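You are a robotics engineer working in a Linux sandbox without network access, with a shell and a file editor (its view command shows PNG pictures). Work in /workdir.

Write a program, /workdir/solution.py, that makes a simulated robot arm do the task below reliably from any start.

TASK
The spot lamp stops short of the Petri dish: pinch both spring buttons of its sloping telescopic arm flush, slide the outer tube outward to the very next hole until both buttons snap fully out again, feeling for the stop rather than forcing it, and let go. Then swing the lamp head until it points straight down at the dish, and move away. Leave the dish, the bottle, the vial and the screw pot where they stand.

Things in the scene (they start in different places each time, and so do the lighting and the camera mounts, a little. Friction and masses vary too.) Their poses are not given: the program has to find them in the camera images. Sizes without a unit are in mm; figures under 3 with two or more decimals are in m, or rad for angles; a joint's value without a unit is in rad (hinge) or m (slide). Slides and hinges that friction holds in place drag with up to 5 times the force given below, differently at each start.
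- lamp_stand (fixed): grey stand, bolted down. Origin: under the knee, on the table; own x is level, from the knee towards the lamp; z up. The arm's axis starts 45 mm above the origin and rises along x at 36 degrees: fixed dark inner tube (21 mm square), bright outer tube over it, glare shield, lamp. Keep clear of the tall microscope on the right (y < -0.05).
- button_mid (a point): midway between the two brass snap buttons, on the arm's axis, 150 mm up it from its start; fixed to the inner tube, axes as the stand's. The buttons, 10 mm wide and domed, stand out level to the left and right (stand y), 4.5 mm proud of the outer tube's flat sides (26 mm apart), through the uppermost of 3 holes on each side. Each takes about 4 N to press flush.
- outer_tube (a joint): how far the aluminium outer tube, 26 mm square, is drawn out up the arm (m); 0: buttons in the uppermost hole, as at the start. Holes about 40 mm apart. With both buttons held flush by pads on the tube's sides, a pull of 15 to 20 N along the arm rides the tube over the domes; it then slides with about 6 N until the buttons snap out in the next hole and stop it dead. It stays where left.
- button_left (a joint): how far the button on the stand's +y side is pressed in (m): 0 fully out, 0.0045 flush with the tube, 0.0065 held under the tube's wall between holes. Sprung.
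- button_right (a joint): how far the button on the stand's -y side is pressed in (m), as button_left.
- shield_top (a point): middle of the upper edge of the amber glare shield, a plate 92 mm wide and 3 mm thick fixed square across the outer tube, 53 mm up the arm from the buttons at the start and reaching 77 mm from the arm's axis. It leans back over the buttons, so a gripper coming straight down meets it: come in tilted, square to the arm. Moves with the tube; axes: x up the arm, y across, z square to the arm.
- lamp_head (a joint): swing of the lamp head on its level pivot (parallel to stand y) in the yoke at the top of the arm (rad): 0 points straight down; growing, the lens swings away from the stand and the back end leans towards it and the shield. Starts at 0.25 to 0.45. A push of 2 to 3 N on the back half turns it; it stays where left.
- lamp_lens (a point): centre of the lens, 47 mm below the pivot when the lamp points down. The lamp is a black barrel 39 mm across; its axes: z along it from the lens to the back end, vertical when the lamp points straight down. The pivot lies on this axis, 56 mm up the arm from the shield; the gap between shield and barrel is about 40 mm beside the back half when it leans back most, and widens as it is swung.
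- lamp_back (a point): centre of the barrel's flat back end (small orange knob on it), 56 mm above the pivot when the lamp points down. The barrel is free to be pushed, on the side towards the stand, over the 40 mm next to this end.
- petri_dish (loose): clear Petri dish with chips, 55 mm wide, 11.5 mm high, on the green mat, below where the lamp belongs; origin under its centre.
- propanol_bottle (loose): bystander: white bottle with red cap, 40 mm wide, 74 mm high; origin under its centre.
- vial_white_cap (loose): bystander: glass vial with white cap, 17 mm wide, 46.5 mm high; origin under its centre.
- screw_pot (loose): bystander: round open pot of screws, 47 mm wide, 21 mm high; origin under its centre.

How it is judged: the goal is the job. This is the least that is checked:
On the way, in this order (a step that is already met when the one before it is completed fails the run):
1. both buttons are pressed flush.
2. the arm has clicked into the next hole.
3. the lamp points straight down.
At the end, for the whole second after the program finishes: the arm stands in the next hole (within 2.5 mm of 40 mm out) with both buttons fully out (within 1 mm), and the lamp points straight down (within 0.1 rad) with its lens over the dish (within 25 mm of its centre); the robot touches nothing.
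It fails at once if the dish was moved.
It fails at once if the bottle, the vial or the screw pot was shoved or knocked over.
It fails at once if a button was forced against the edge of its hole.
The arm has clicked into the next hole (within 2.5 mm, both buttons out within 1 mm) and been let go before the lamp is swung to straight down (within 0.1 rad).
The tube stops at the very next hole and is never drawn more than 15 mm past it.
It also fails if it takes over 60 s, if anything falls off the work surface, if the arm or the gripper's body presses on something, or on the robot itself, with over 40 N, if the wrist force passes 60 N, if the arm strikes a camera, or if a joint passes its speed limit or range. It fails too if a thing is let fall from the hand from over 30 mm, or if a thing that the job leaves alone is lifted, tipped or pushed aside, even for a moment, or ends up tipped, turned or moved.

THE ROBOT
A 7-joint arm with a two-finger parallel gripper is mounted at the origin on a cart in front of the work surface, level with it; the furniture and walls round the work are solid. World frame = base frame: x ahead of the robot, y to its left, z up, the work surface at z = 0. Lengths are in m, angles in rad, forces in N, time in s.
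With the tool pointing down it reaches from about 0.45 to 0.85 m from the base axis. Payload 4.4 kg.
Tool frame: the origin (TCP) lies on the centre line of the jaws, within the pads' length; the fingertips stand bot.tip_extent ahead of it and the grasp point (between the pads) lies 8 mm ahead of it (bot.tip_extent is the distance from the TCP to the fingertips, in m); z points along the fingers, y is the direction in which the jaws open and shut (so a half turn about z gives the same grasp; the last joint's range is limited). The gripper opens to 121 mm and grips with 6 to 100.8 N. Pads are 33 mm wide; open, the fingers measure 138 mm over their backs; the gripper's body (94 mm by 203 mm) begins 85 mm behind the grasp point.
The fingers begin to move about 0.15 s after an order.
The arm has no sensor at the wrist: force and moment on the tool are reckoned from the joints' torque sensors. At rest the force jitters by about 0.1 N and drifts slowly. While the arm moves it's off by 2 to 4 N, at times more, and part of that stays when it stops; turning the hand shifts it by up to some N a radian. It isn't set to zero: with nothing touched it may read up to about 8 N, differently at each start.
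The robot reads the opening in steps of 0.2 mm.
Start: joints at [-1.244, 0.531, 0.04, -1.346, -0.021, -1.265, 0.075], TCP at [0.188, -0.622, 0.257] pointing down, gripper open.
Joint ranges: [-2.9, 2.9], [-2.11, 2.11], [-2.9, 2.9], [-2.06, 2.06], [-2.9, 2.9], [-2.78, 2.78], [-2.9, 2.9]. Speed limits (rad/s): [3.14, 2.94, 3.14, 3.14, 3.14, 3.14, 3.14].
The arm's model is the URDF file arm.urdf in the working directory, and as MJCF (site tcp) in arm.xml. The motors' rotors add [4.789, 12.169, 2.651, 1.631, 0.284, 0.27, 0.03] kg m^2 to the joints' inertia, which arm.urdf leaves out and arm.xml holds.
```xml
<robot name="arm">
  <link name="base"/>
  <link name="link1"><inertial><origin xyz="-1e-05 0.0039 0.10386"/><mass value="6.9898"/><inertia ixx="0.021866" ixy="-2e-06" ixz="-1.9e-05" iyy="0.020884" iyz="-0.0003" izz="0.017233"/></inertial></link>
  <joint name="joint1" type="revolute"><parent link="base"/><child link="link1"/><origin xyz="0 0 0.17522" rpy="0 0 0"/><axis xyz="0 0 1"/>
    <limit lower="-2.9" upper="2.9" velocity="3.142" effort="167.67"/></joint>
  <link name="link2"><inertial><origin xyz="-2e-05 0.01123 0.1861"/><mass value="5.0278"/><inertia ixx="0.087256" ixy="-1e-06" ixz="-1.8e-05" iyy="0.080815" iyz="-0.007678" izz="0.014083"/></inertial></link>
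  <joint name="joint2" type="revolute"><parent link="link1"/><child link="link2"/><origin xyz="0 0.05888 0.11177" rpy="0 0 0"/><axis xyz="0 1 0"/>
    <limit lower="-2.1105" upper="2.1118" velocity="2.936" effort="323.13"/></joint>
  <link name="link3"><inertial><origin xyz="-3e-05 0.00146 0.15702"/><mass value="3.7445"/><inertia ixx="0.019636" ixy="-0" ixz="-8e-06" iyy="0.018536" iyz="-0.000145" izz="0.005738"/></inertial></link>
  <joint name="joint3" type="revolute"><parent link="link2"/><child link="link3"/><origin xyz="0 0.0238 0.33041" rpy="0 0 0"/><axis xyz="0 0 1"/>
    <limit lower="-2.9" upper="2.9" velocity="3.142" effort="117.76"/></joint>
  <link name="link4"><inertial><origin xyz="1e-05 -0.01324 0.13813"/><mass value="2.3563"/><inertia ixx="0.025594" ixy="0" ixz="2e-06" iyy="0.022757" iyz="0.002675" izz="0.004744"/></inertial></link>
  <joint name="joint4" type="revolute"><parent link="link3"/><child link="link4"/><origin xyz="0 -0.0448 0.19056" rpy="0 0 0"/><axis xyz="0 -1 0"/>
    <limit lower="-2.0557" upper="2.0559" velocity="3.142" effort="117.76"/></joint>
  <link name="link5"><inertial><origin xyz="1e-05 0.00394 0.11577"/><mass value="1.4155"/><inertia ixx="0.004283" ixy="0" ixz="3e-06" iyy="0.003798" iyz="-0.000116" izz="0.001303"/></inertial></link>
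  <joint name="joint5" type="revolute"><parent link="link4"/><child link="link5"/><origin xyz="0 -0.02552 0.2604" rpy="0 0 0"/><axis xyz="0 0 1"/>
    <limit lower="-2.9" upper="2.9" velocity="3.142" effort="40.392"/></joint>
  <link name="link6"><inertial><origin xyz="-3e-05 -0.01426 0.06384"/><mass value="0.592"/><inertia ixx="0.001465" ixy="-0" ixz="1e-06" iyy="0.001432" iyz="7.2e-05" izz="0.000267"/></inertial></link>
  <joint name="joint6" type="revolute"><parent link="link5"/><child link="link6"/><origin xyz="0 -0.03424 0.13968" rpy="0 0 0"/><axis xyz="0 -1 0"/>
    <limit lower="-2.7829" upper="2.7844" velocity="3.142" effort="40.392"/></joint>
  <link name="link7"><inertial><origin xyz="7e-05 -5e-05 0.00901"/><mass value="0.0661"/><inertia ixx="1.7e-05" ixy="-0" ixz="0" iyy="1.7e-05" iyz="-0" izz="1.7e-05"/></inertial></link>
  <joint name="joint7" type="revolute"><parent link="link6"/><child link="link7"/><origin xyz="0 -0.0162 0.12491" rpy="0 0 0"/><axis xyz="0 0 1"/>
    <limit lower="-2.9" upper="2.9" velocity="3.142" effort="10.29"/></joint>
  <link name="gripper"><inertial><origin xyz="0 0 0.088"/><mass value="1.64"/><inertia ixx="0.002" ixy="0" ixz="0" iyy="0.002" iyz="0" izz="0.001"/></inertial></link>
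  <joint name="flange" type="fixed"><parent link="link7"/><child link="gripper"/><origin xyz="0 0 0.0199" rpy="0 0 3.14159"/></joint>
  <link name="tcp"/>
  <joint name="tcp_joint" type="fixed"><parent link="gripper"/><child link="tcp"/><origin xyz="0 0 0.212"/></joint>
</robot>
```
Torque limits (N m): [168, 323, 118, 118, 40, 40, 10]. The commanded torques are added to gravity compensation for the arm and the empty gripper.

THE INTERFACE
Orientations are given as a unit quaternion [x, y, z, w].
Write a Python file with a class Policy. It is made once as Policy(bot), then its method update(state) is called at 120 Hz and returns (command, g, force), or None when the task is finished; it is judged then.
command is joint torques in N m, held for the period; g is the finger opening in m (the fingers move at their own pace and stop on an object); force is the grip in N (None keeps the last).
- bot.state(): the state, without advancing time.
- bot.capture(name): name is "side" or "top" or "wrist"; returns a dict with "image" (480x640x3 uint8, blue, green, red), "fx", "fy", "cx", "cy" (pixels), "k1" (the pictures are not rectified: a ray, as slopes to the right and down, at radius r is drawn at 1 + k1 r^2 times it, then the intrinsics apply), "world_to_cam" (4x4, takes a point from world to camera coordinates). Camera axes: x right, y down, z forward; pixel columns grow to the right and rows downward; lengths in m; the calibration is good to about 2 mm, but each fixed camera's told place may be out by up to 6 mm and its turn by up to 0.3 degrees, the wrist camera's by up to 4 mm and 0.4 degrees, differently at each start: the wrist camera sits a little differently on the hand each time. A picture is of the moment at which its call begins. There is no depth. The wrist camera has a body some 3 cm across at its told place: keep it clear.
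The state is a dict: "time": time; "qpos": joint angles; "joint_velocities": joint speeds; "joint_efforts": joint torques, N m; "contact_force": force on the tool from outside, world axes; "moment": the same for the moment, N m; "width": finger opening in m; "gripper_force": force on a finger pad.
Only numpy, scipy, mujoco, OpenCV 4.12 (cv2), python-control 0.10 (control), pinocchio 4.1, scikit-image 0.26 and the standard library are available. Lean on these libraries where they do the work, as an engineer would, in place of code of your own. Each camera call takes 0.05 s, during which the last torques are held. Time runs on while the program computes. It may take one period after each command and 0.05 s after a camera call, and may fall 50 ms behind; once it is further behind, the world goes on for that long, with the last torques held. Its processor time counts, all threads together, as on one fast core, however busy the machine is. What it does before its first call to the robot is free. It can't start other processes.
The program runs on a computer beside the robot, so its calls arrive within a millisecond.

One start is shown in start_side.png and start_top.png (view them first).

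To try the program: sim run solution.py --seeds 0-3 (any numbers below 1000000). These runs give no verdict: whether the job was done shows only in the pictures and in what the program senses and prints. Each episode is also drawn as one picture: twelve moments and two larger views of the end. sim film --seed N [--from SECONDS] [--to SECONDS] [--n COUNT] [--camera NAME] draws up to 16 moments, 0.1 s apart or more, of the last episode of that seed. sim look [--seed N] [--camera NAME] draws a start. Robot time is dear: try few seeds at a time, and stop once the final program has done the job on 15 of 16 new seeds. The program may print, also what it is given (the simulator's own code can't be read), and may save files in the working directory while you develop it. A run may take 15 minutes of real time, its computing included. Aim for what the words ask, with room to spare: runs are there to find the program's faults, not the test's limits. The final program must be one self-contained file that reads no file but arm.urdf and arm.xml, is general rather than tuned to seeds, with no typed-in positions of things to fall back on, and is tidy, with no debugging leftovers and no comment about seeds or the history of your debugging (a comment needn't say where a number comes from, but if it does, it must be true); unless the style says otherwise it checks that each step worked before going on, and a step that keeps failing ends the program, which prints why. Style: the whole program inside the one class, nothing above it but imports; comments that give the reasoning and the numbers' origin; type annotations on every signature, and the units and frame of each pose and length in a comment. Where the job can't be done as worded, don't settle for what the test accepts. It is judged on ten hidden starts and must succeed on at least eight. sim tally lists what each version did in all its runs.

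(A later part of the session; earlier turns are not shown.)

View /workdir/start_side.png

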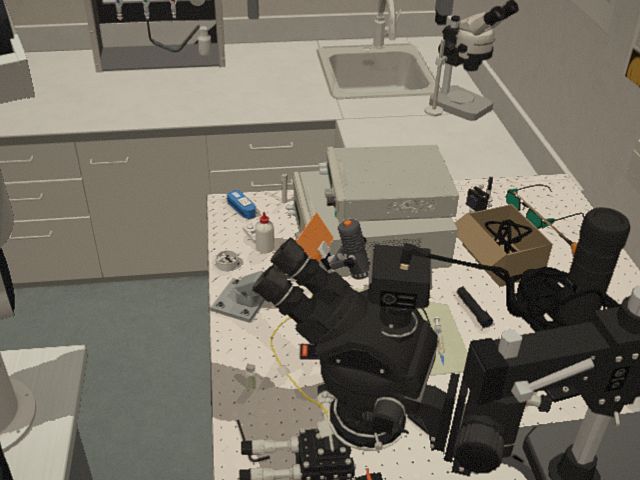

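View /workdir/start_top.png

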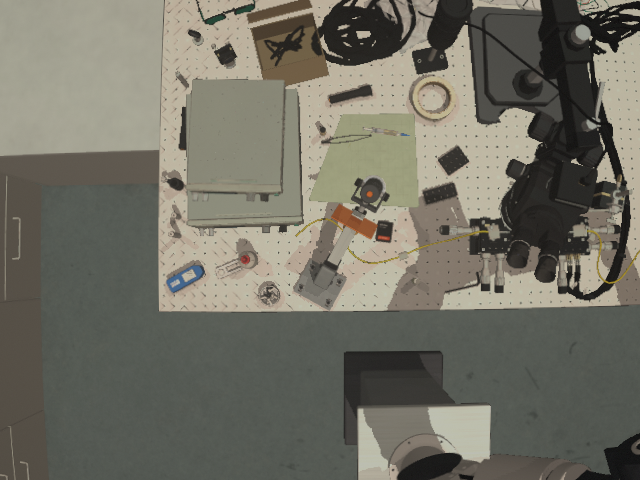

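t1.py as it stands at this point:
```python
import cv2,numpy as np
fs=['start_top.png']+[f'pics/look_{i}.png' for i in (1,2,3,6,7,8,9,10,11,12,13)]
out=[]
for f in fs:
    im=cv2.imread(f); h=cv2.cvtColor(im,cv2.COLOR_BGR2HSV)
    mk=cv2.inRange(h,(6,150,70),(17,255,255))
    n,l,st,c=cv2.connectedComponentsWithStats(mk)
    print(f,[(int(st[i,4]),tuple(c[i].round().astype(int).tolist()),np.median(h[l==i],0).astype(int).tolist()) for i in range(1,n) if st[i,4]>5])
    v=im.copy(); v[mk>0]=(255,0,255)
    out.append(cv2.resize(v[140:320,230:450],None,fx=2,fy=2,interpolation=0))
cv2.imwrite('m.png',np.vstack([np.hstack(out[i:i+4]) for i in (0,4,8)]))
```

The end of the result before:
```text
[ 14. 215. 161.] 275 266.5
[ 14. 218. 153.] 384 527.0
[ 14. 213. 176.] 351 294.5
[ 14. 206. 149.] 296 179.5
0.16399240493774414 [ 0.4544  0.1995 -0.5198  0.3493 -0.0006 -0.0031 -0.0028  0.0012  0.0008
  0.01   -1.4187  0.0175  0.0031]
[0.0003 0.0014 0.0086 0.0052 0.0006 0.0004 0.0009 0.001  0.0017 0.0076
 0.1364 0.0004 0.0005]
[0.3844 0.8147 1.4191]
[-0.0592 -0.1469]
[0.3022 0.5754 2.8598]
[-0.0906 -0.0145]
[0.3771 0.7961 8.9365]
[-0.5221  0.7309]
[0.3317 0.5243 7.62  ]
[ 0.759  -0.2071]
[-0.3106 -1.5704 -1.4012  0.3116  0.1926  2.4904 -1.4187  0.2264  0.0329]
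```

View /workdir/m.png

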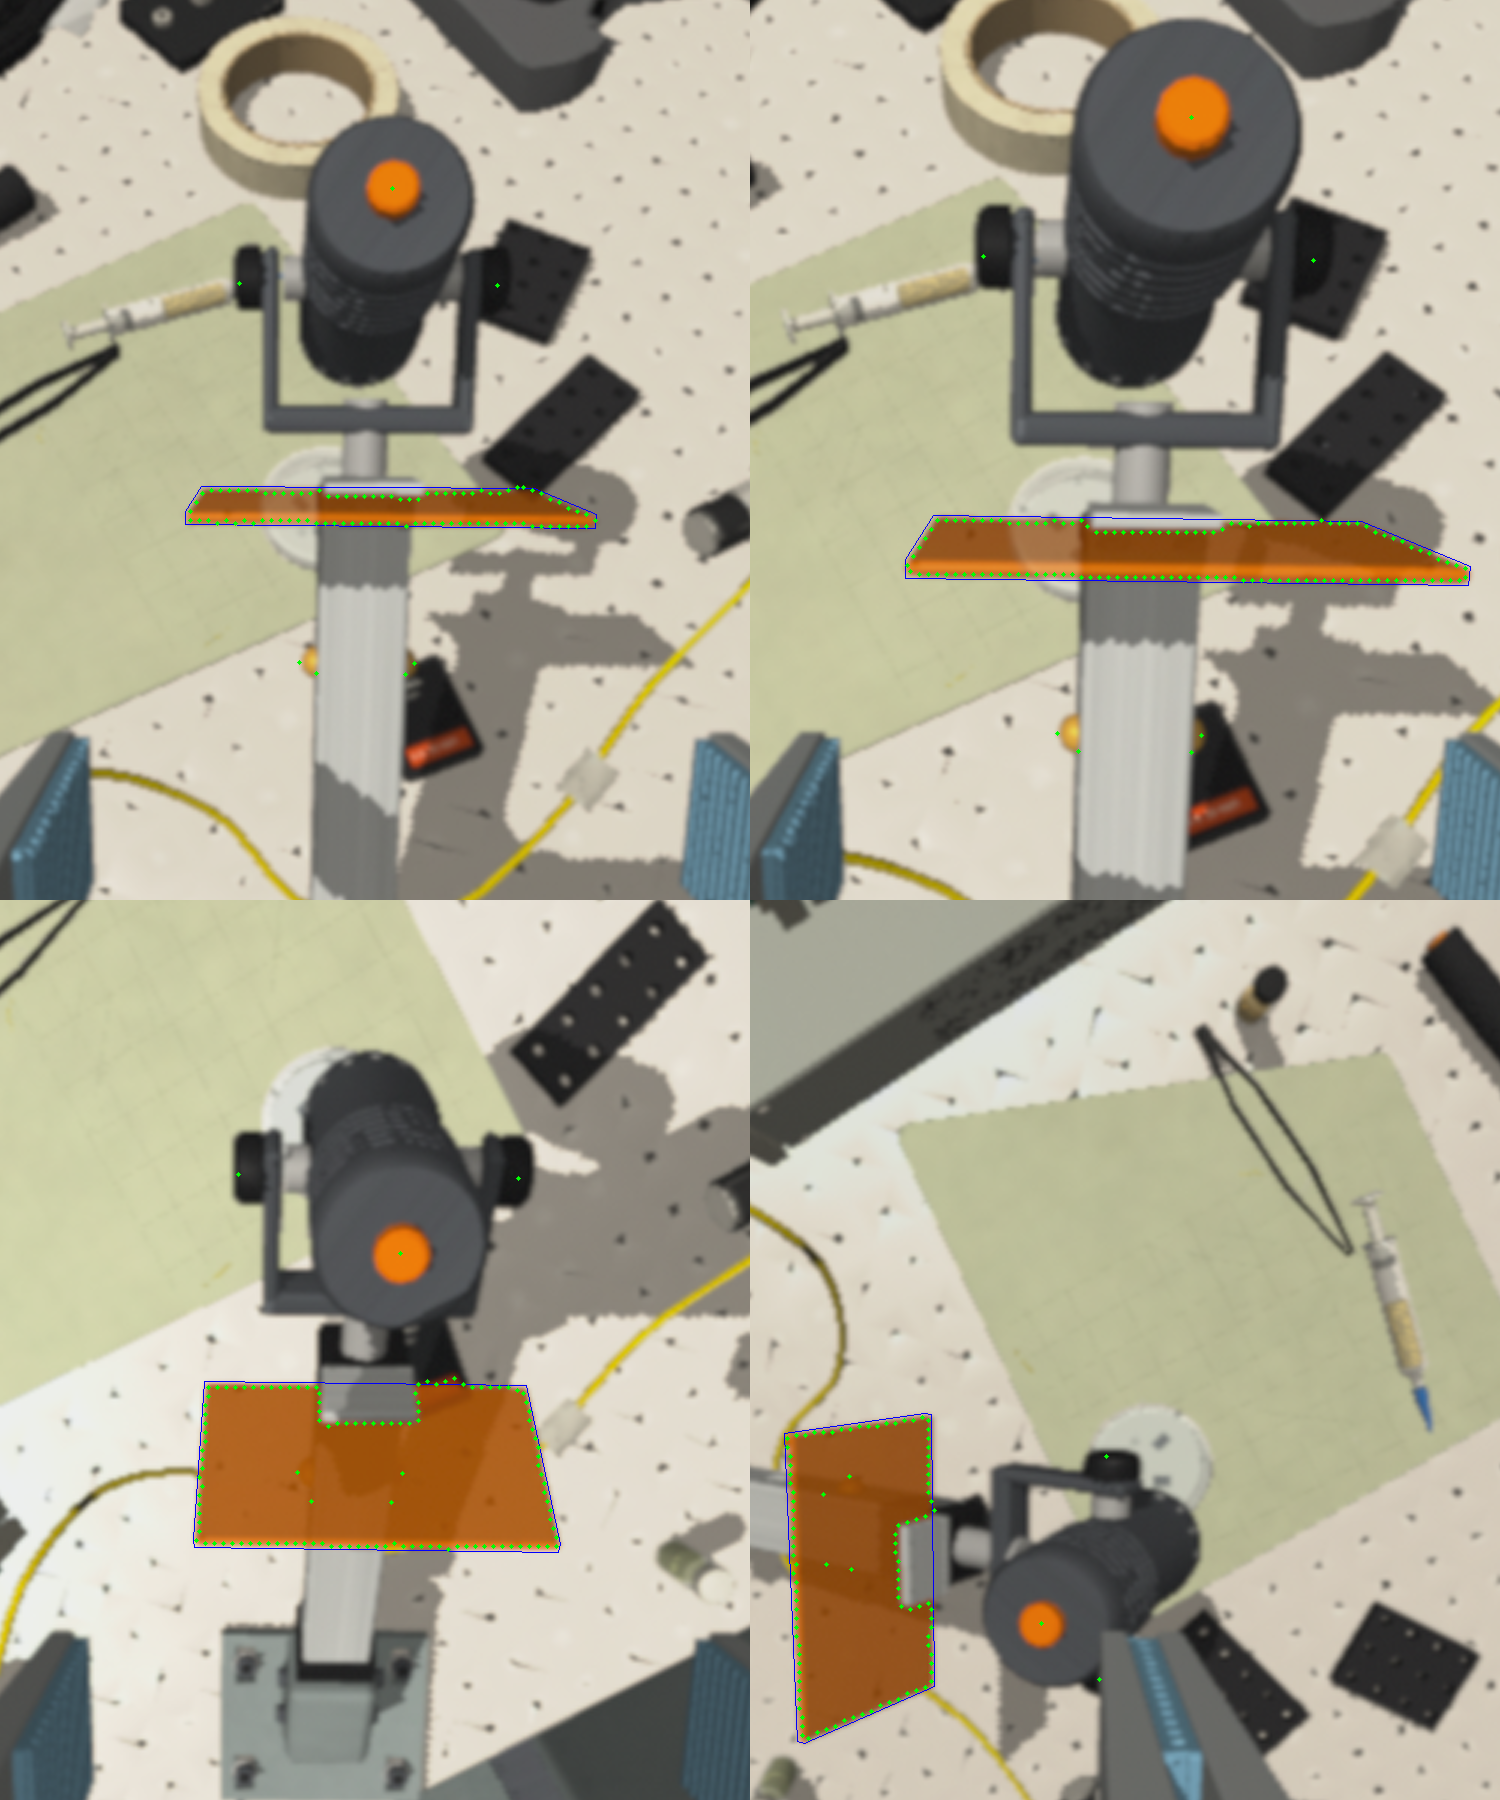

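```bash
cd /workdir; cat > solution.py <<'E'
import itertools
from collections.abc import Callable, Generator
from typing import Any

import cv2
import mujoco
import numpy as np
from scipy.optimize import least_squares
from scipy.spatial.transform import Rotation


class Policy:
    """Draws the lamp's telescopic arm out by one hole, then points the lamp straight down.

    1. The top camera finds the stand roughly. Wrist pictures of the amber shield and the
       lamp's orange knob then fix its pose, together with the wrist camera's mounting error.
    2. The pads pinch the buttons flush and draw the tube out, under a force limit that sits
       just above the measured drag, until the tube stalls in the next hole.
    3. The jaws, pointing down, close on the lamp's back half. One pad swings the barrel and
       the other ends the swing: between two upright pads the barrel can only stand upright.

    Units are m, rad, N and s; px are pixels. Frames:
      world  the robot's base: x ahead, y left, z up, the table at z = 0.
      stand  axes only: x level from the knee towards the lamp, y left, z up.
      tube   origin midway between the buttons: x up the arm, y left, z square to the arm.
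      tool   origin at the TCP: z along the fingers, y across the jaws, the camera on +x.
    Steps are generators that yield once per control period and raise RuntimeError on failure.
    """

    # The lamp, from the task's description unless said otherwise.
    SLOPE = np.radians(36.0)  # rad, of the arm above level
    KNEE_HEIGHT = 0.045  # m, world z at which the arm's axis starts
    KNEE_TO_BUTTONS = 0.150  # m, along the arm
    TUBE_WIDTH = 0.026  # m
    BUTTON_PROUD = 0.0045  # m, beyond the tube's side
    HOLE_PITCH = 0.040  # m, along the arm
    HOLE_TOLERANCE = 0.0025  # m, along the arm
    SHIELD_WIDTH = 0.092  # m
    # m, tube frame, tube not drawn out. The lower edge (z = 17.5 mm) was measured in pictures.
    SHIELD_CORNERS = np.array(
        list(itertools.product((0.0515, 0.0545), (-0.046, 0.046), (0.0175, 0.077))))
    PIVOT_X = 0.053 + 0.056  # m, tube x of the lamp's pivot, tube not drawn out
    BARREL_RADIUS = 0.0195  # m
    BARREL_BACK = 0.056  # m, from the pivot to the flat back end
    KNOB_REACH = 0.059  # m, from the pivot to the knob's centre, measured in pictures
    KNOB_WIDTH = 0.012  # m, measured in pictures
    START_SWING = 0.35  # rad, the middle of the lamp's starting range

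    # The scene estimate is one vector; these are the places in it.
    PLACE = [0, 1]  # m, world x and y of the stand's origin
    HEADING = 2  # rad, of stand x about world z
    DRAWN = 3  # m, how far the outer tube is out
    SWING = 4  # rad, of the lamp from straight down
    CAMERA_SHIFT = [5, 6, 7]  # m, camera axes: the wrist camera's true place less its told one
    CAMERA_TURN = [8, 9, 10]  # rad, camera axes: rotation vector of its mounting error
    EDGE_BIAS = 11  # px, how far the colour mask's outline lies outside the true one
    # Expected size of the last seven: about half the stated 4 mm and 0.4 degrees, and a pixel.
    ERROR_SIZES = np.array([0.002] * 3 + [0.003] * 3 + [1.0])

    # OpenCV HSV bounds. Shield and knob show hues of 10 to 15 and saturations above 150.
    AMBER = ((8, 120, 50), (19, 255, 255))

    # The robot.
    PERIOD = 1.0 / 120.0  # s
    OPEN = 0.121  # m, the widest opening
    BANDWIDTH = 25.0  # rad/s, of the joint servo: a thirtieth of the control rate
    # The tilted grip lies so near the base that an upright elbow would fold past its limit.
    # Joint 3 is held here instead, which swings the elbow left, away from the microscope.
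    ELBOW_OUT = -1.25  # rad
    SOLVED_JOINTS = [0, 1, 3, 4, 5, 6]
    # rad, joint angles: draw in and rise, then swing round with the TCP over 0.5 m high and
    # under 0.45 m from the base axis, which passes inside and above the microscope.
    TRANSIT = np.array([[-1.1, -0.15, 0.0, -1.5, 0.0, -1.6, 0.0],
                        [1.0, -0.05, -0.5, -1.5, 0.0, -1.4, -0.6]])
    # N s/m: the hand gives way to a force at force / this. Well above the servo's own damping
    # (under 1000 N s/m at the TCP), so that the force loop cannot ring.
    YIELD_DAMPING = 2000.0
    FORCE_NOISE = 2.0  # N, error of the force reading in slow motion: not given way to
    BUMP_FORCE = 15.0  # N, far above that error: something was hit on a free approach

    def __init__(self, bot: Any) -> None:
        self.model = mujoco.MjModel.from_xml_path("arm.xml")
        self.model.opt.gravity[:] = 0.0  # the robot compensates gravity itself
        self.data = mujoco.MjData(self.model)
        self.bot = bot
        self.state = bot.state()
        self.elapsed = self.PERIOD  # s, since the previous update
        self.q_goal = self.state["qpos"].copy()  # rad
        self.v_goal = np.zeros(7)  # rad/s
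        self.a_goal = np.zeros(7)  # rad/s^2
        self.integral = np.zeros(7)  # N m
        self.in_contact = False
        self.opening = self.OPEN  # m
        self.grip = 20.0  # N
        self.force = self.state["contact_force"].copy()  # N, world axes, smoothed
        self.force_zero = self.force.copy()  # N, world axes, the reading with nothing touched
        self.scene = np.zeros(12)
        self.camera_y = 0.0  # m, tool y of the wrist camera
        self.job = self._job()

    # ------------------------------------------------------------------ the job

    def update(self, state: dict[str, Any]) -> tuple[np.ndarray, float, float] | None:
        """Advances the job by a period; gives torques (N m), opening (m) and grip (N)."""
        self.elapsed = max(state["time"] - self.state["time"], self.PERIOD)
        self.state = state
        self.force += 0.25 * (state["contact_force"] - self.force)  # smooths over 30 ms
        try:
            next(self.job)
        except StopIteration:
            return None
        except RuntimeError as error:
            print(f"Giving up: {error}")
            return None
        return self._torques(), self.opening, self.grip

    def _job(self) -> Generator[None, None, None]:
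        yield from self._attempt("finding the stand", self._find_stand)
        for joints in self.TRANSIT:
            yield from self._move_joints(joints)
        overview = self._solve(*self._lamp_view(), self._elbow_out_guess())
        yield from self._move_joints(overview)
        yield from self._attempt("measuring the stand", self._survey)
        yield from self._attempt("drawing out the arm", self._extend_arm)
        yield from self._move(*self._tube_view(0.15))
        yield from self._attempt("swinging the lamp", self._aim_lamp)
        print(f"Done: arm {1000 * self.scene[self.DRAWN]:.1f} mm out, "
              f"lamp {self.scene[self.SWING]:.3f} rad from straight down.")

    def _attempt(self, name: str, step: Callable[[], Generator[None, None, None]]
                 ) -> Generator[None, None, None]:
        """Runs a step, up to three times; after a failure the hand first gets clear."""
        for _ in range(3):
            try:
                yield from step()
                return
            except RuntimeError as error:
                print(f"Trouble {name}: {error}")
                if self.in_contact:
                    yield from self._release()
                yield from self._wait(0.2)
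        raise RuntimeError(f"{name} failed three times")

    def _find_stand(self) -> Generator[None, None, None]:
        """Rough pose (about 10 mm) from the top camera: the shield with the knob before it."""
        wrist_camera = np.linalg.inv(self.bot.capture("wrist")["world_to_cam"])[:3, 3]  # m, world
        tcp, axes, _ = self._kinematics(self.state["qpos"])
        self.camera_y = (wrist_camera - tcp) @ axes[:, 1]
        yield
        picture = self.bot.capture("top")
        blobs = self._amber_blobs(picture)
        hsv = cv2.cvtColor(picture["image"], cv2.COLOR_BGR2HSV)
        # With the stand put at the world's origin, the model gives the heights to look at.
        scene = np.zeros(12)
        scene[self.SWING] = self.START_SWING
        corners, knob = self._landmarks(scene)  # m, world
        shield = corners.mean(axis=0)  # m, world
        plates, knobs = [], []
        for blob in blobs:
            outline = self._unproject(picture, blob, shield[2])  # m, world xy
            _, sides, _ = cv2.minAreaRect(outline.astype(np.float32))
            centre = self._centroid(blob)[None]  # px
            if abs(max(sides) - self.SHIELD_WIDTH) < 0.02 and 0.02 < min(sides) < 0.06:
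                plates.append(self._unproject(picture, centre, shield[2])[0])
            elif (all(0.5 < side / self.KNOB_WIDTH < 1.5 for side in sides)
                  and self._on_black_disc(hsv, centre[0])):
                knobs.append(self._unproject(picture, centre, knob[2])[0])
        pairs = [(abs(np.linalg.norm(k - p) - (knob[0] - shield[0])), p, k - p)
                 for p in plates for k in knobs]
        misfits = [pair[0] for pair in pairs]  # m
        if min(misfits, default=np.inf) > 0.02:
            raise RuntimeError("the top camera shows no shield with the lamp's knob beside it")
        _, plate, forward = pairs[int(np.argmin(misfits))]  # m, world xy
        scene[self.PLACE] = plate - shield[0] * forward / np.linalg.norm(forward)
        scene[self.HEADING] = np.arctan2(forward[1], forward[0])
        self.scene = scene
        yield

    def _survey(self) -> Generator[None, None, None]:
        """Exact pose from three wrist pictures.

        The hand turns a quarter between them, so an error in the camera's mounting moves the
        stand differently in each, and the fit can tell the two apart.
        """
        unknowns = [i for i in range(len(self.scene)) if i != self.DRAWN]
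        yield from self._move(*self._tube_view(0.15)) if self._is_low() else self._wait(0.0)
        views = [(yield from self._look(*self._lamp_view())),
                 (yield from self._look(*self._tube_view(0.15)))]
        self._fit(views, unknowns)
        yield
        views.append((yield from self._look(*self._tube_view(0.08))))
        self._fit(views, unknowns)
        yield

    def _extend_arm(self) -> Generator[None, None, None]:
        """Pinches, draws the tube to the next hole, lets go, and checks the result by eye."""
        if self.scene[self.DRAWN] < self.HOLE_PITCH - self.HOLE_TOLERANCE:
            yield from self._pinch()
            yield from self._draw_tube()
            yield from self._release()
        view = yield from self._look(*self._tube_view(0.08))
        self._fit([view], [self.DRAWN, self.SWING])
        yield
        if abs(self.scene[self.DRAWN] - self.HOLE_PITCH) > self.HOLE_TOLERANCE:
            raise RuntimeError(f"the tube stands {1000 * self.scene[self.DRAWN]:.1f} mm out")

    def _pinch(self) -> Generator[None, None, None]:
        """Closes the pads on the tube's uppermost holes, which presses the buttons flush."""
        origin, tube = self._tube_frame(self.scene)
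        axes = tube * [1, -1, -1]  # tool axes in the world: square to the arm, camera up-arm
        # m, world. 3 mm down the arm keeps the gripper's body (47 mm) off the shield (51.5 mm),
        # yet leaves the next hole (40 mm down) uncovered by the pads (16.5 mm each way). The
        # fingertips reach the tube's underside, so the pads cover the whole button.
        tcp = origin + tube @ [self.scene[self.DRAWN] - 0.003, 0.0,
                               self.bot.tip_extent - self.TUBE_WIDTH / 2]
        self.opening = 0.060  # m: 12 mm clear of each button
        yield from self._move(tcp + 0.06 * tube[:, 2], axes)
        yield from self._approach(tcp, axes)
        # The pull is at most 45 N; two pads at 70 N hold that down to a friction of a third.
        self.grip = 70.0
        self.opening = self.TUBE_WIDTH + 2 * self.BUTTON_PROUD + 0.008
        yield from self._wait(0.3)
        yield from self._zero_force()
        # Closing slowly lets the hand centre itself on the tube before the grip builds up.
        start = self.state["time"]
        while self.state["time"] < start + 2.2:
            self.opening = max(self.opening - 0.020 * self.elapsed, 0.0)
            yield from self._give_way(np.zeros(3), [self.FORCE_NOISE] * 3)
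        if abs(self.state["width"] - self.TUBE_WIDTH) > 0.001:
            raise RuntimeError(f"the jaws stopped at {1000 * self.state['width']:.1f} mm, "
                               "so the buttons are not flush")

    def _draw_tube(self) -> Generator[None, None, None]:
        """Pulls along the arm, giving way sideways, until the tube stalls under a light pull."""
        up_arm = self._tube_frame(self.scene)[1][:, 0]  # world
        start = self._kinematics(self.state["qpos"])[0]  # m, world
        first = self.scene[self.DRAWN]  # m
        drags: list[float] = []  # N, pulls measured while the tube slid freely
        mark, mark_time = first, self.state["time"]  # where (m) and when it last advanced
        while True:
            drawn = first + (self._kinematics(self.state["qpos"])[0] - start) @ up_arm  # m
            self.scene[self.DRAWN] = drawn
            pull = -(self.force - self.force_zero) @ up_arm  # N
            if drawn > mark + 0.0002:
                mark, mark_time = drawn, self.state["time"]
                if drawn > max(0.008, first + 0.001):  # past the domes
                    drags.append(pull)
            # Riding over the domes takes up to 20 N plus up to 24 N of extra drag. Once the
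            # drag is known, the pull may exceed it only by a few times the reading's error.
            limit = min(np.median(drags) + 8.0, 45.0) if drags else 45.0  # N
            near_hole = drawn > self.HOLE_PITCH - 2 * self.HOLE_TOLERANCE
            if self.state["time"] > mark_time + 0.3 and pull > limit - 3.0:
                break
            if drawn > self.HOLE_PITCH + 2 * self.HOLE_TOLERANCE:
                raise RuntimeError("no stop was felt at the next hole")
            if self.state["time"] > mark_time + 3.0:
                raise RuntimeError("the hand does not advance")
            # m/s. Creeping near the hole keeps the arm's momentum from hitting the buttons.
            speed = min(0.003 if near_hole else 0.010, 2 * (limit - pull) / self.YIELD_DAMPING)
            yield from self._give_way(np.array([speed, 0.0, 0.0]),
                                      [np.inf, self.FORCE_NOISE, self.FORCE_NOISE])
        if not near_hole:
            raise RuntimeError(f"the tube stuck {1000 * drawn:.1f} mm out under {pull:.0f} N")

    def _aim_lamp(self) -> Generator[None, None, None]:
        """Looks at the lamp, stands it upright between the pads, and looks again."""
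        if self._is_low():
            yield from self._move(*self._lamp_view())
        view = yield from self._look(*self._lamp_view())
        self._fit([view], [self.DRAWN, self.SWING])
        yield
        yield from self._clamp_barrel()
        yield from self._release()
        view = yield from self._look(*self._lamp_view())
        self._fit([view], [self.DRAWN, self.SWING])
        yield
        # The task allows 0.1 rad; the rest is left for the error of this measurement.
        if abs(self.scene[self.SWING]) > 0.07:
            raise RuntimeError(f"the lamp is {self.scene[self.SWING]:.2f} rad off straight down")

    def _clamp_barrel(self) -> Generator[None, None, None]:
        """Closes the jaws on the barrel's back half, centred above the pivot.

        The pushing pad bears on the rim of the back end, which rises as the lamp swings. The
        hand rises with it: a pad that had to slip there could lock the lamp by friction.
        """
        pivot = self._pivot(self.scene)  # m, world
        axes = self._lamp_view()[1]
        swing = abs(self.scene[self.SWING])
        rim = np.hypot(self.BARREL_BACK, self.BARREL_RADIUS)  # m, from the pivot
        reach = self.BARREL_BACK * np.sin(swing) + self.BARREL_RADIUS * np.cos(swing)  # m, level
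        height = np.sqrt(rim**2 - reach**2)  # m, of the rim above the pivot
        # m, world. The pads overlap the barrel by 26 of the 40 mm that are free to be pushed.
        tcp = pivot + [0.0, 0.0, height - 0.026 + self.bot.tip_extent]
        self.opening = 2 * (reach + 0.007)  # m: leaves over 25 mm between finger and shield
        yield from self._move(pivot + [0.0, 0.0, 0.10], axes)
        yield from self._approach(tcp, axes)
        yield from self._zero_force()
        self.grip = 35.0  # N, over twice the hinge's worst drag of 15 N
        deadline = self.state["time"] + self.opening / 0.025 + 0.3  # s
        while self.state["time"] < deadline:
            self.opening = max(self.opening - 0.025 * self.elapsed, 0.0)
            half = np.clip(self.state["width"] / 2, self.BARREL_RADIUS, reach)  # m
            rise = np.clip(10.0 * (np.sqrt(rim**2 - half**2) - height), 0.0, 0.03)  # m/s
            height += rise * self.elapsed
            # Across the jaws the hand stands firm against the hinge's drag until the far pad
            # is about to touch; then it gives way, and the pads alone set the angle.
            firm = self.FORCE_NOISE if half < self.BARREL_RADIUS + 0.001 else 18.0  # N
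            yield from self._give_way(np.array([0.0, 0.0, -rise]),
                                      [self.FORCE_NOISE, firm, self.FORCE_NOISE])
        self.scene[self.SWING] = 0.0

    def _release(self) -> Generator[None, None, None]:
        """Takes the load off, opens the jaws, and backs out along the fingers."""
        start = self.state["time"]
        while self.state["time"] < start + 0.7:
            yield from self._give_way(np.zeros(3), [0.5] * 3)
        self.v_goal = np.zeros(7)
        self.opening = min(self.state["width"] + 0.030, self.OPEN)  # m
        yield from self._wait(0.6)
        self.in_contact = False
        tcp, axes, _ = self._kinematics(self.q_goal)
        yield from self._move(tcp - 0.06 * axes[:, 2], axes)

    # ------------------------------------------------------------------ the lamp's geometry

    def _tube_frame(self, scene: np.ndarray) -> tuple[np.ndarray, np.ndarray]:
        """Origin (m, world) and axes (columns, world) of the tube frame."""
        axes = Rotation.from_euler("ZY", [scene[self.HEADING], -self.SLOPE]).as_matrix()
        knee = np.append(scene[self.PLACE], self.KNEE_HEIGHT)
        return knee + self.KNEE_TO_BUTTONS * axes[:, 0], axes

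    def _pivot(self, scene: np.ndarray) -> np.ndarray:
        """The lamp's pivot (m, world)."""
        origin, tube = self._tube_frame(scene)
        return origin + (self.PIVOT_X + scene[self.DRAWN]) * tube[:, 0]

    def _landmarks(self, scene: np.ndarray) -> tuple[np.ndarray, np.ndarray]:
        """The shield's eight corners and the knob's centre (m, world)."""
        origin, tube = self._tube_frame(scene)
        corners = origin + (self.SHIELD_CORNERS + [scene[self.DRAWN], 0.0, 0.0]) @ tube.T
        lean = self.SLOPE - scene[self.SWING]  # rad, of the barrel from tube z towards tube x
        knob = [self.PIVOT_X + scene[self.DRAWN] + self.KNOB_REACH * np.sin(lean), 0.0,
                self.KNOB_REACH * np.cos(lean)]  # m, tube frame
        return corners, origin + tube @ knob

    def _lamp_view(self) -> tuple[np.ndarray, np.ndarray]:
        """TCP (m, world) and tool axes: above the lamp, pointing down, jaws along stand x.

        The camera is on the side away from the microscope. The offset (m, stand axes) puts
        lamp and shield above the fingers in the picture, and the fingertips 80 mm over the lamp.
        """
        x, y, z = Rotation.from_euler("z", self.scene[self.HEADING]).as_matrix().T
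        return self._pivot(self.scene) - 0.02 * x - 0.04 * y + 0.16 * z, np.column_stack([y, x, -z])

    def _tube_view(self, distance: float) -> tuple[np.ndarray, np.ndarray]:
        """TCP (m, world) and tool axes: square to the arm, the camera over its centre line.

        distance (m) is the TCP's tube z. From here the camera sees both buttons.
        """
        origin, tube = self._tube_frame(self.scene)
        return origin + tube @ [0.0, self.camera_y, distance], tube * [1, -1, -1]

    def _is_low(self) -> bool:
        """Whether the fingertips are too low to pass over the shield and the lamp."""
        tips = self._kinematics(self.q_goal)[0][2] - self.bot.tip_extent  # m, world z
        return tips < self._pivot(self.scene)[2] + self.KNOB_REACH + 0.02

    # ------------------------------------------------------------------ vision

    def _look(self, tcp: np.ndarray, axes: np.ndarray
              ) -> Generator[None, None, dict[str, Any]]:
        """Takes a wrist picture with the TCP at tcp (m, world) and the tool axes given.

        Adds to it the shield's outline and the knob's centre (px): the amber blobs of about
        the right size that lie nearest to where the estimate expects them.
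        """
        self.opening = self.OPEN  # takes the fingers out of the way
        yield from self._move(tcp, axes)
        yield from self._wait(0.2)
        view = self.bot.capture("wrist")
        blobs = self._amber_blobs(view)
        hull, knob = self._expected(view, self.scene)  # px
        depth = (view["world_to_cam"] @ np.append(self._landmarks(self.scene)[1], 1.0))[2]  # m
        scale = view["fx"] / depth  # px/m
        shield_area = cv2.contourArea(hull.astype(np.float32))  # px^2
        knob_area = np.pi * (scale * self.KNOB_WIDTH / 2) ** 2  # px^2
        for name, centre, area in (("outline", hull.mean(axis=0), shield_area),
                                   ("knob", knob, knob_area)):
            alike = [blob for blob in blobs if 0.3 < cv2.contourArea(blob) / area < 2.5]
            gaps = [np.linalg.norm(self._centroid(blob) - centre) / scale for blob in alike]  # m
            if min(gaps, default=np.inf) > 0.035:
                raise RuntimeError(f"the wrist picture shows no {name} where it should be")
            view[name] = alike[int(np.argmin(gaps))]
        view["outline"] = view["outline"][::3]
        view["knob"] = self._centroid(view["knob"])
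        yield
        return view

    def _fit(self, views: list[dict[str, Any]], unknowns: list[int]) -> None:
        """Adjusts the listed entries of the scene estimate to match the wrist pictures."""
        scene = self.scene.copy()

        def residuals(values: np.ndarray, outlier: float) -> np.ndarray:
            scene[unknowns] = values
            parts = [scene[self.CAMERA_SHIFT[0]:] / self.ERROR_SIZES]
            for view in views:
                edge, knob = self._misfit(view, scene)
                # Outline points far off (px) belong to the shield's clamp or to something
                # orange behind it, and count for little. The knob's centre averages a whole
                # outline, so it counts for more.
                parts += [edge / np.sqrt(1 + (edge / outlier) ** 2), 3.0 * knob]
            return np.concatenate(parts)

        for outlier in (10.0, 1.0):
            scene[unknowns] = least_squares(residuals, scene[unknowns], args=(outlier,),
                                            x_scale="jac", ftol=1e-3, max_nfev=15).x
        for view in views:
            edge, knob = self._misfit(view, scene)
            if np.median(np.abs(edge)) > 1.5 or np.linalg.norm(knob) > 3.0:  # px
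                raise RuntimeError("the wrist pictures do not match the lamp's shape")
        self.scene = scene

    def _misfit(self, view: dict[str, Any], scene: np.ndarray) -> tuple[np.ndarray, np.ndarray]:
        """How far (px) each outline point lies outside the shield, and the knob's offset (px)."""
        hull, knob = self._expected(view, scene)
        sides = np.roll(hull, -1, axis=0) - hull
        outward = sides[:, ::-1] * [1, -1] / np.linalg.norm(sides, axis=1, keepdims=True)
        outside = ((view["outline"][:, None] - hull) * outward).sum(axis=2).max(axis=1)
        return outside - scene[self.EDGE_BIAS], view["knob"] - knob

    def _expected(self, view: dict[str, Any], scene: np.ndarray) -> tuple[np.ndarray, np.ndarray]:
        """The corners of the shield's silhouette, in order, and the knob's centre (px)."""
        pixels = self._project(view, scene, np.vstack(self._landmarks(scene)))
        order = cv2.convexHull(pixels[:-1].astype(np.float32), returnPoints=False)[:, 0]
        return pixels[order], pixels[-1]

    def _project(self, view: dict[str, Any], scene: np.ndarray, points: np.ndarray) -> np.ndarray:
        """Where (px) points (m, world) fall in a wrist picture, given the mounting error."""
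        told = view["world_to_cam"]
        local = points @ told[:3, :3].T + told[:3, 3] - scene[self.CAMERA_SHIFT]  # m, camera
        return cv2.projectPoints(local, scene[self.CAMERA_TURN], np.zeros(3),
                                 *self._lens(view))[0][:, 0]

    def _unproject(self, picture: dict[str, Any], pixels: np.ndarray, height: float) -> np.ndarray:
        """World xy (m) at which the rays through pixels (px) cross world z = height (m)."""
        slopes = cv2.undistortPoints(pixels[:, None].astype(float), *self._lens(picture))[:, 0]
        camera = np.linalg.inv(picture["world_to_cam"])
        rays = np.column_stack([slopes, np.ones(len(slopes))]) @ camera[:3, :3].T
        return camera[:2, 3] + rays[:, :2] * (height - camera[2, 3]) / rays[:, 2:]

    @staticmethod
    def _lens(picture: dict[str, Any]) -> tuple[np.ndarray, np.ndarray]:
        """OpenCV's camera matrix (px) and distortion coefficients."""
        matrix = np.array([[picture["fx"], 0.0, picture["cx"]],
                           [0.0, picture["fy"], picture["cy"]], [0.0, 0.0, 1.0]])
        return matrix, np.array([picture["k1"], 0.0, 0.0, 0.0])

    def _amber_blobs(self, picture: dict[str, Any]) -> list[np.ndarray]:
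        """Outlines (px) of the amber and orange patches, specks left out."""
        mask = cv2.inRange(cv2.cvtColor(picture["image"], cv2.COLOR_BGR2HSV), *self.AMBER)
        outlines, _ = cv2.findContours(mask, cv2.RETR_EXTERNAL, cv2.CHAIN_APPROX_NONE)
        return [o[:, 0].astype(np.float32) for o in outlines if cv2.contourArea(o) > 6]

    @staticmethod
    def _centroid(outline: np.ndarray) -> np.ndarray:
        """Centre (px) of the area within an outline (px)."""
        moments = cv2.moments(outline)
        return np.array([moments["m10"], moments["m01"]]) / moments["m00"]

    @staticmethod
    def _on_black_disc(hsv: np.ndarray, centre: np.ndarray) -> bool:
        """Whether a spot (px) in the top picture is ringed by dark grey, as the knob is.

        The barrel's end has a radius of 10 px there, and the knob of 3 px.
        """
        ring = np.zeros(hsv.shape[:2], np.uint8)
        cv2.circle(ring, np.rint(centre).astype(int).tolist(), 6, 1)
        _, saturation, value = hsv[ring > 0].T
        bright = np.median(hsv[..., 2])  # mostly table, cabinets and floor
        return bool(np.mean((saturation < 100) & (value < bright)) > 0.85)

    # ------------------------------------------------------------------ motion

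    def _kinematics(self, q: np.ndarray) -> tuple[np.ndarray, np.ndarray, np.ndarray]:
        """TCP (m, world), tool axes (columns, world) and Jacobian at joint angles q (rad)."""
        self.data.qpos[:] = q
        mujoco.mj_kinematics(self.model, self.data)
        mujoco.mj_comPos(self.model, self.data)
        site = self.data.site("tcp")
        jacobian = np.zeros((6, 7))
        mujoco.mj_jacSite(self.model, self.data, jacobian[:3], jacobian[3:], site.id)
        return site.xpos.copy(), site.xmat.reshape(3, 3).copy(), jacobian

    def _elbow_out_guess(self) -> np.ndarray:
        """Joint angles (rad) from which _solve finds the posture with the elbow out."""
        guess = self.TRANSIT[-1].copy()
        guess[[1, 2, 4]] = 0.9, self.ELBOW_OUT, 0.9
        return guess

    def _solve(self, tcp: np.ndarray, axes: np.ndarray, guess: np.ndarray) -> np.ndarray:
        """Joint angles (rad) for a TCP (m, world) and tool axes, with joint 3 as in the guess."""
        q = guess.copy()
        low, high = self.model.jnt_range.T
        for _ in range(40):
            at, at_axes, jacobian = self._kinematics(q)
            error = np.append(tcp - at, Rotation.from_matrix(axes @ at_axes.T).as_rotvec())
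            if np.abs(error).max() < 1e-7:
                if np.all((q > low + 0.02) & (q < high - 0.02)):
                    return q
                break
            step = np.linalg.solve(jacobian[:, self.SOLVED_JOINTS], error)
            q[self.SOLVED_JOINTS] += step / max(1.0, np.abs(step).max() / 0.3)
        raise RuntimeError(f"the hand cannot reach {np.round(tcp, 3)}")

    def _progress(self, duration: float) -> Generator[float, None, None]:
        """A minimum-jerk run from 0 to 1 over duration (s), one value per period."""
        start = self.state["time"]
        x = 0.0
        while x < 1.0:
            x = min((self.state["time"] - start) / duration, 1.0)
            yield x**3 * (10 - 15 * x + 6 * x**2)

    def _follow(self, q: np.ndarray) -> None:
        """Makes q (rad) the servo's goal, with the speed and acceleration that this implies."""
        speed = (q - self.q_goal) / self.elapsed
        # In contact the goal follows a noisy force, and its acceleration would be mere noise.
        self.a_goal = np.zeros(7) if self.in_contact else (speed - self.v_goal) / self.elapsed
        self.q_goal, self.v_goal = q, speed

    def _move_joints(self, q: np.ndarray) -> Generator[None, None, None]:
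        """Moves to joint angles q (rad); the fastest joint peaks at 60 % of its speed limit."""
        start = self.q_goal
        for share in self._progress(max(np.abs(q - start).max(), 1.4)):
            self._follow(start + share * (q - start))
            yield

    def _move(self, tcp: np.ndarray, axes: np.ndarray, speed: float = 0.15
              ) -> Generator[None, None, None]:
        """Moves in a straight line to a TCP (m, world) and tool axes, at a mean speed (m/s)."""
        start, start_axes, _ = self._kinematics(self.q_goal)
        turn = Rotation.from_matrix(axes @ start_axes.T).as_rotvec()  # rad, world
        duration = max(np.linalg.norm(tcp - start) / speed, np.linalg.norm(turn) / 0.9)  # s
        if duration < 1e-4:
            return
        for share in self._progress(max(duration, 0.7)):
            turned = Rotation.from_rotvec(share * turn).as_matrix() @ start_axes
            self._follow(self._solve(start + share * (tcp - start), turned, self.q_goal))
            yield

    def _approach(self, tcp: np.ndarray, axes: np.ndarray) -> Generator[None, None, None]:
        """Moves slowly to a TCP (m, world) and tool axes; fails if the hand meets anything."""
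        before = self.force.copy()  # N, world axes
        for _ in self._move(tcp, axes, speed=0.05):
            if np.linalg.norm(self.force - before) > self.BUMP_FORCE:
                self.force_zero, self.in_contact = before, True
                raise RuntimeError("the hand met something on its way in")
            yield

    def _zero_force(self) -> Generator[None, None, None]:
        """Takes the force reading at rest as zero, just before the jaws touch."""
        yield from self._wait(0.2)
        self.force_zero, self.in_contact = self.force.copy(), True

    def _give_way(self, velocity: np.ndarray, firmness: list[float]
                  ) -> Generator[None, None, None]:
        """One period of motion at a velocity (m/s, tool axes) that yields to contact.

        Along each tool axis the hand gives way to whatever force exceeds its firmness (N).
        """
        tcp, axes, _ = self._kinematics(self.q_goal)
        force = axes.T @ (self.force - self.force_zero)  # N, tool axes
        excess = force - np.clip(force, np.negative(firmness), firmness)
        step = (velocity + excess / self.YIELD_DAMPING) * self.elapsed  # m, tool axes
        self._follow(self._solve(tcp + axes @ step, axes, self.q_goal))
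        yield

    def _wait(self, duration: float) -> Generator[None, None, None]:
        """Holds still for duration (s)."""
        self.v_goal, self.a_goal = np.zeros(7), np.zeros(7)
        for _ in self._progress(duration):
            yield

    def _torques(self) -> np.ndarray:
        """Computed-torque servo (N m).

        The integral works off the joints' friction. It rests in contact, where it would wind
        up against the thing held, so the hand then acts as a damped spring.
        """
        error = self.q_goal - self.state["qpos"]
        self.data.qpos[:], self.data.qvel[:] = self.state["qpos"], self.v_goal
        mujoco.mj_forward(self.model, self.data)
        inertia = np.zeros((7, 7))
        mujoco.mj_fullM(self.model, self.data, inertia)
        spring = self.BANDWIDTH**2 * error
        damper = 1.6 * self.BANDWIDTH * (self.v_goal - self.state["joint_velocities"])
        if not self.in_contact:
            self.integral += inertia @ spring * self.PERIOD / 0.25  # settles in about 0.25 s
        return inertia @ (self.a_goal + spring + damper) + self.data.qfrc_bias + self.integral
E
python - <<'E'
s=open('/workdir/solution.py').read()
s=s.replace("        yield from self._move(*self._tube_view(0.15)) if self._is_low() else self._wait(0.0)\n","        if self._is_low():\n            yield from self._move(*self._tube_view(0.15))\n")
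s=s.replace("        if self._is_low():\n            yield from self._move(*self._lamp_view())\n","")
open('/workdir/solution.py','w').write(s)
E
cat > tail.py <<'E'


import pickle, os, time as _t
Base = Policy
class Spy:
    def __init__(s, bot, pics): s.b=bot; s.pics=pics; s.tip_extent=bot.tip_extent
    def state(s): return s.b.state()
    def capture(s, n):
        c=s.b.capture(n); s.pics.append((n,None,c)); return c
class Policy(Base):
    def __init__(s, bot):
        s.log=[]; s.pics=[]; s.fits=[]; np.set_printoptions(precision=4,suppress=True,linewidth=200)
        super().__init__(Spy(bot,s.pics))
    def _fit(s, views, unk):
        t=_t.process_time()
        try: super()._fit(views, unk)
        finally:
            s.fits.append((len(s.pics),s.scene.copy()))
            print(f"{s.state['time']:.1f} fit {_t.process_time()-t:.3f}",s.scene if len(unk)>2 else s.scene[3:5],[(round(float(np.median(abs(e))),2),round(float(np.linalg.norm(k)),2)) for e,k in (s._misfit(v,s.scene) for v in views)])
    def _release(s):
        o,T=s._tube_frame(s.scene); p=s._kinematics(s.state['qpos'])[0]; a=s._lamp_view()[1]
        print(f"{s.state['time']:.1f} release w={s.state['width']:.4f} gf={s.state['gripper_force']:.1f} tube",(p-o)@T*1e3,'pivot',(p-s._pivot(s.scene))@a*1e3,'drawn',s.scene[3].round(4))
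        yield from super()._release()
    def update(s, st):
        r=super().update(st)
        if r is None:
            pickle.dump((s.log,s.pics,s.fits),open(f'd/ex_{_t.time():.0f}_{os.getpid()}.pkl','wb')); print('saved',os.getpid()); return None
        s.log.append(np.r_[st['time'],st['qpos'],st['joint_velocities'],s.q_goal,r[0],st['contact_force']-s.force_zero,st['moment'],st['width'],st['gripper_force'],s.opening,s.in_contact,s.scene])
        return r
E
cat > t4.py <<'E'
import pickle,glob,cv2,numpy as np
from solution import Policy
st,c=pickle.load(open(sorted(glob.glob('d/info*'))[0],'rb'))
class B:
    tip_extent=.019
    def state(s): return st
    def capture(s,n): return dict(c[n],image=im) if n=='top' else c[n]
np.set_printoptions(precision=3,suppress=True)
import sys
for f in ['start_top.png']+[f'pics/look_{i}.png' for i in range(1,200) if i not in(4,5)]:
    im=cv2.imread(f)
    if im is None: break
    p=Policy(B())
    try: list(p._find_stand())
    except RuntimeError as e: print(f,e); continue
    q=p._solve(*p._lamp_view(),p._elbow_out_guess()); q2=p._solve(*p._tube_view(.15),q);q3=p._solve(*p._tube_view(.08),q2)
    print(f,p.scene[:3],round(p.camera_y,4),q,q2[3].round(2),q3[3].round(2))
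for t in np.linspace(0,1,6): print(p._kinematics(p.TRANSIT[1]*(1-t)+q*t)[0])
E
python t4.py
```

```text
start_top.png [ 0.442  0.23  -0.507] -0.0245 [ 0.712  0.849 -1.25  -1.109  0.797 -1.653 -1.372] -1.93 -1.93
pics/look_1.png [ 0.455  0.265 -0.323] -0.0245 [ 0.714  0.919 -1.25  -0.957  0.867 -1.716 -1.435] -1.9 -1.88
pics/look_2.png [ 0.439  0.195 -0.484] -0.0245 [ 0.666  0.843 -1.25  -1.122  0.79  -1.647 -1.452] -2.0 -1.99
Traceback (most recent call last):
  File "/workdir/t4.py", line 16, in <module>
    q=p._solve(*p._lamp_view(),p._elbow_out_guess()); q2=p._solve(*p._tube_view(.15),q);q3=p._solve(*p._tube_view(.08),q2)
                                                         ~~~~~~~~^^^^^^^^^^^^^^^^^^^^^^
  File "/workdir/solution.py", line 513, in _solve
    raise RuntimeError(f"the hand cannot reach {np.round(tcp, 3)}")
RuntimeError: the hand cannot reach [0.457 0.151 0.255]
```

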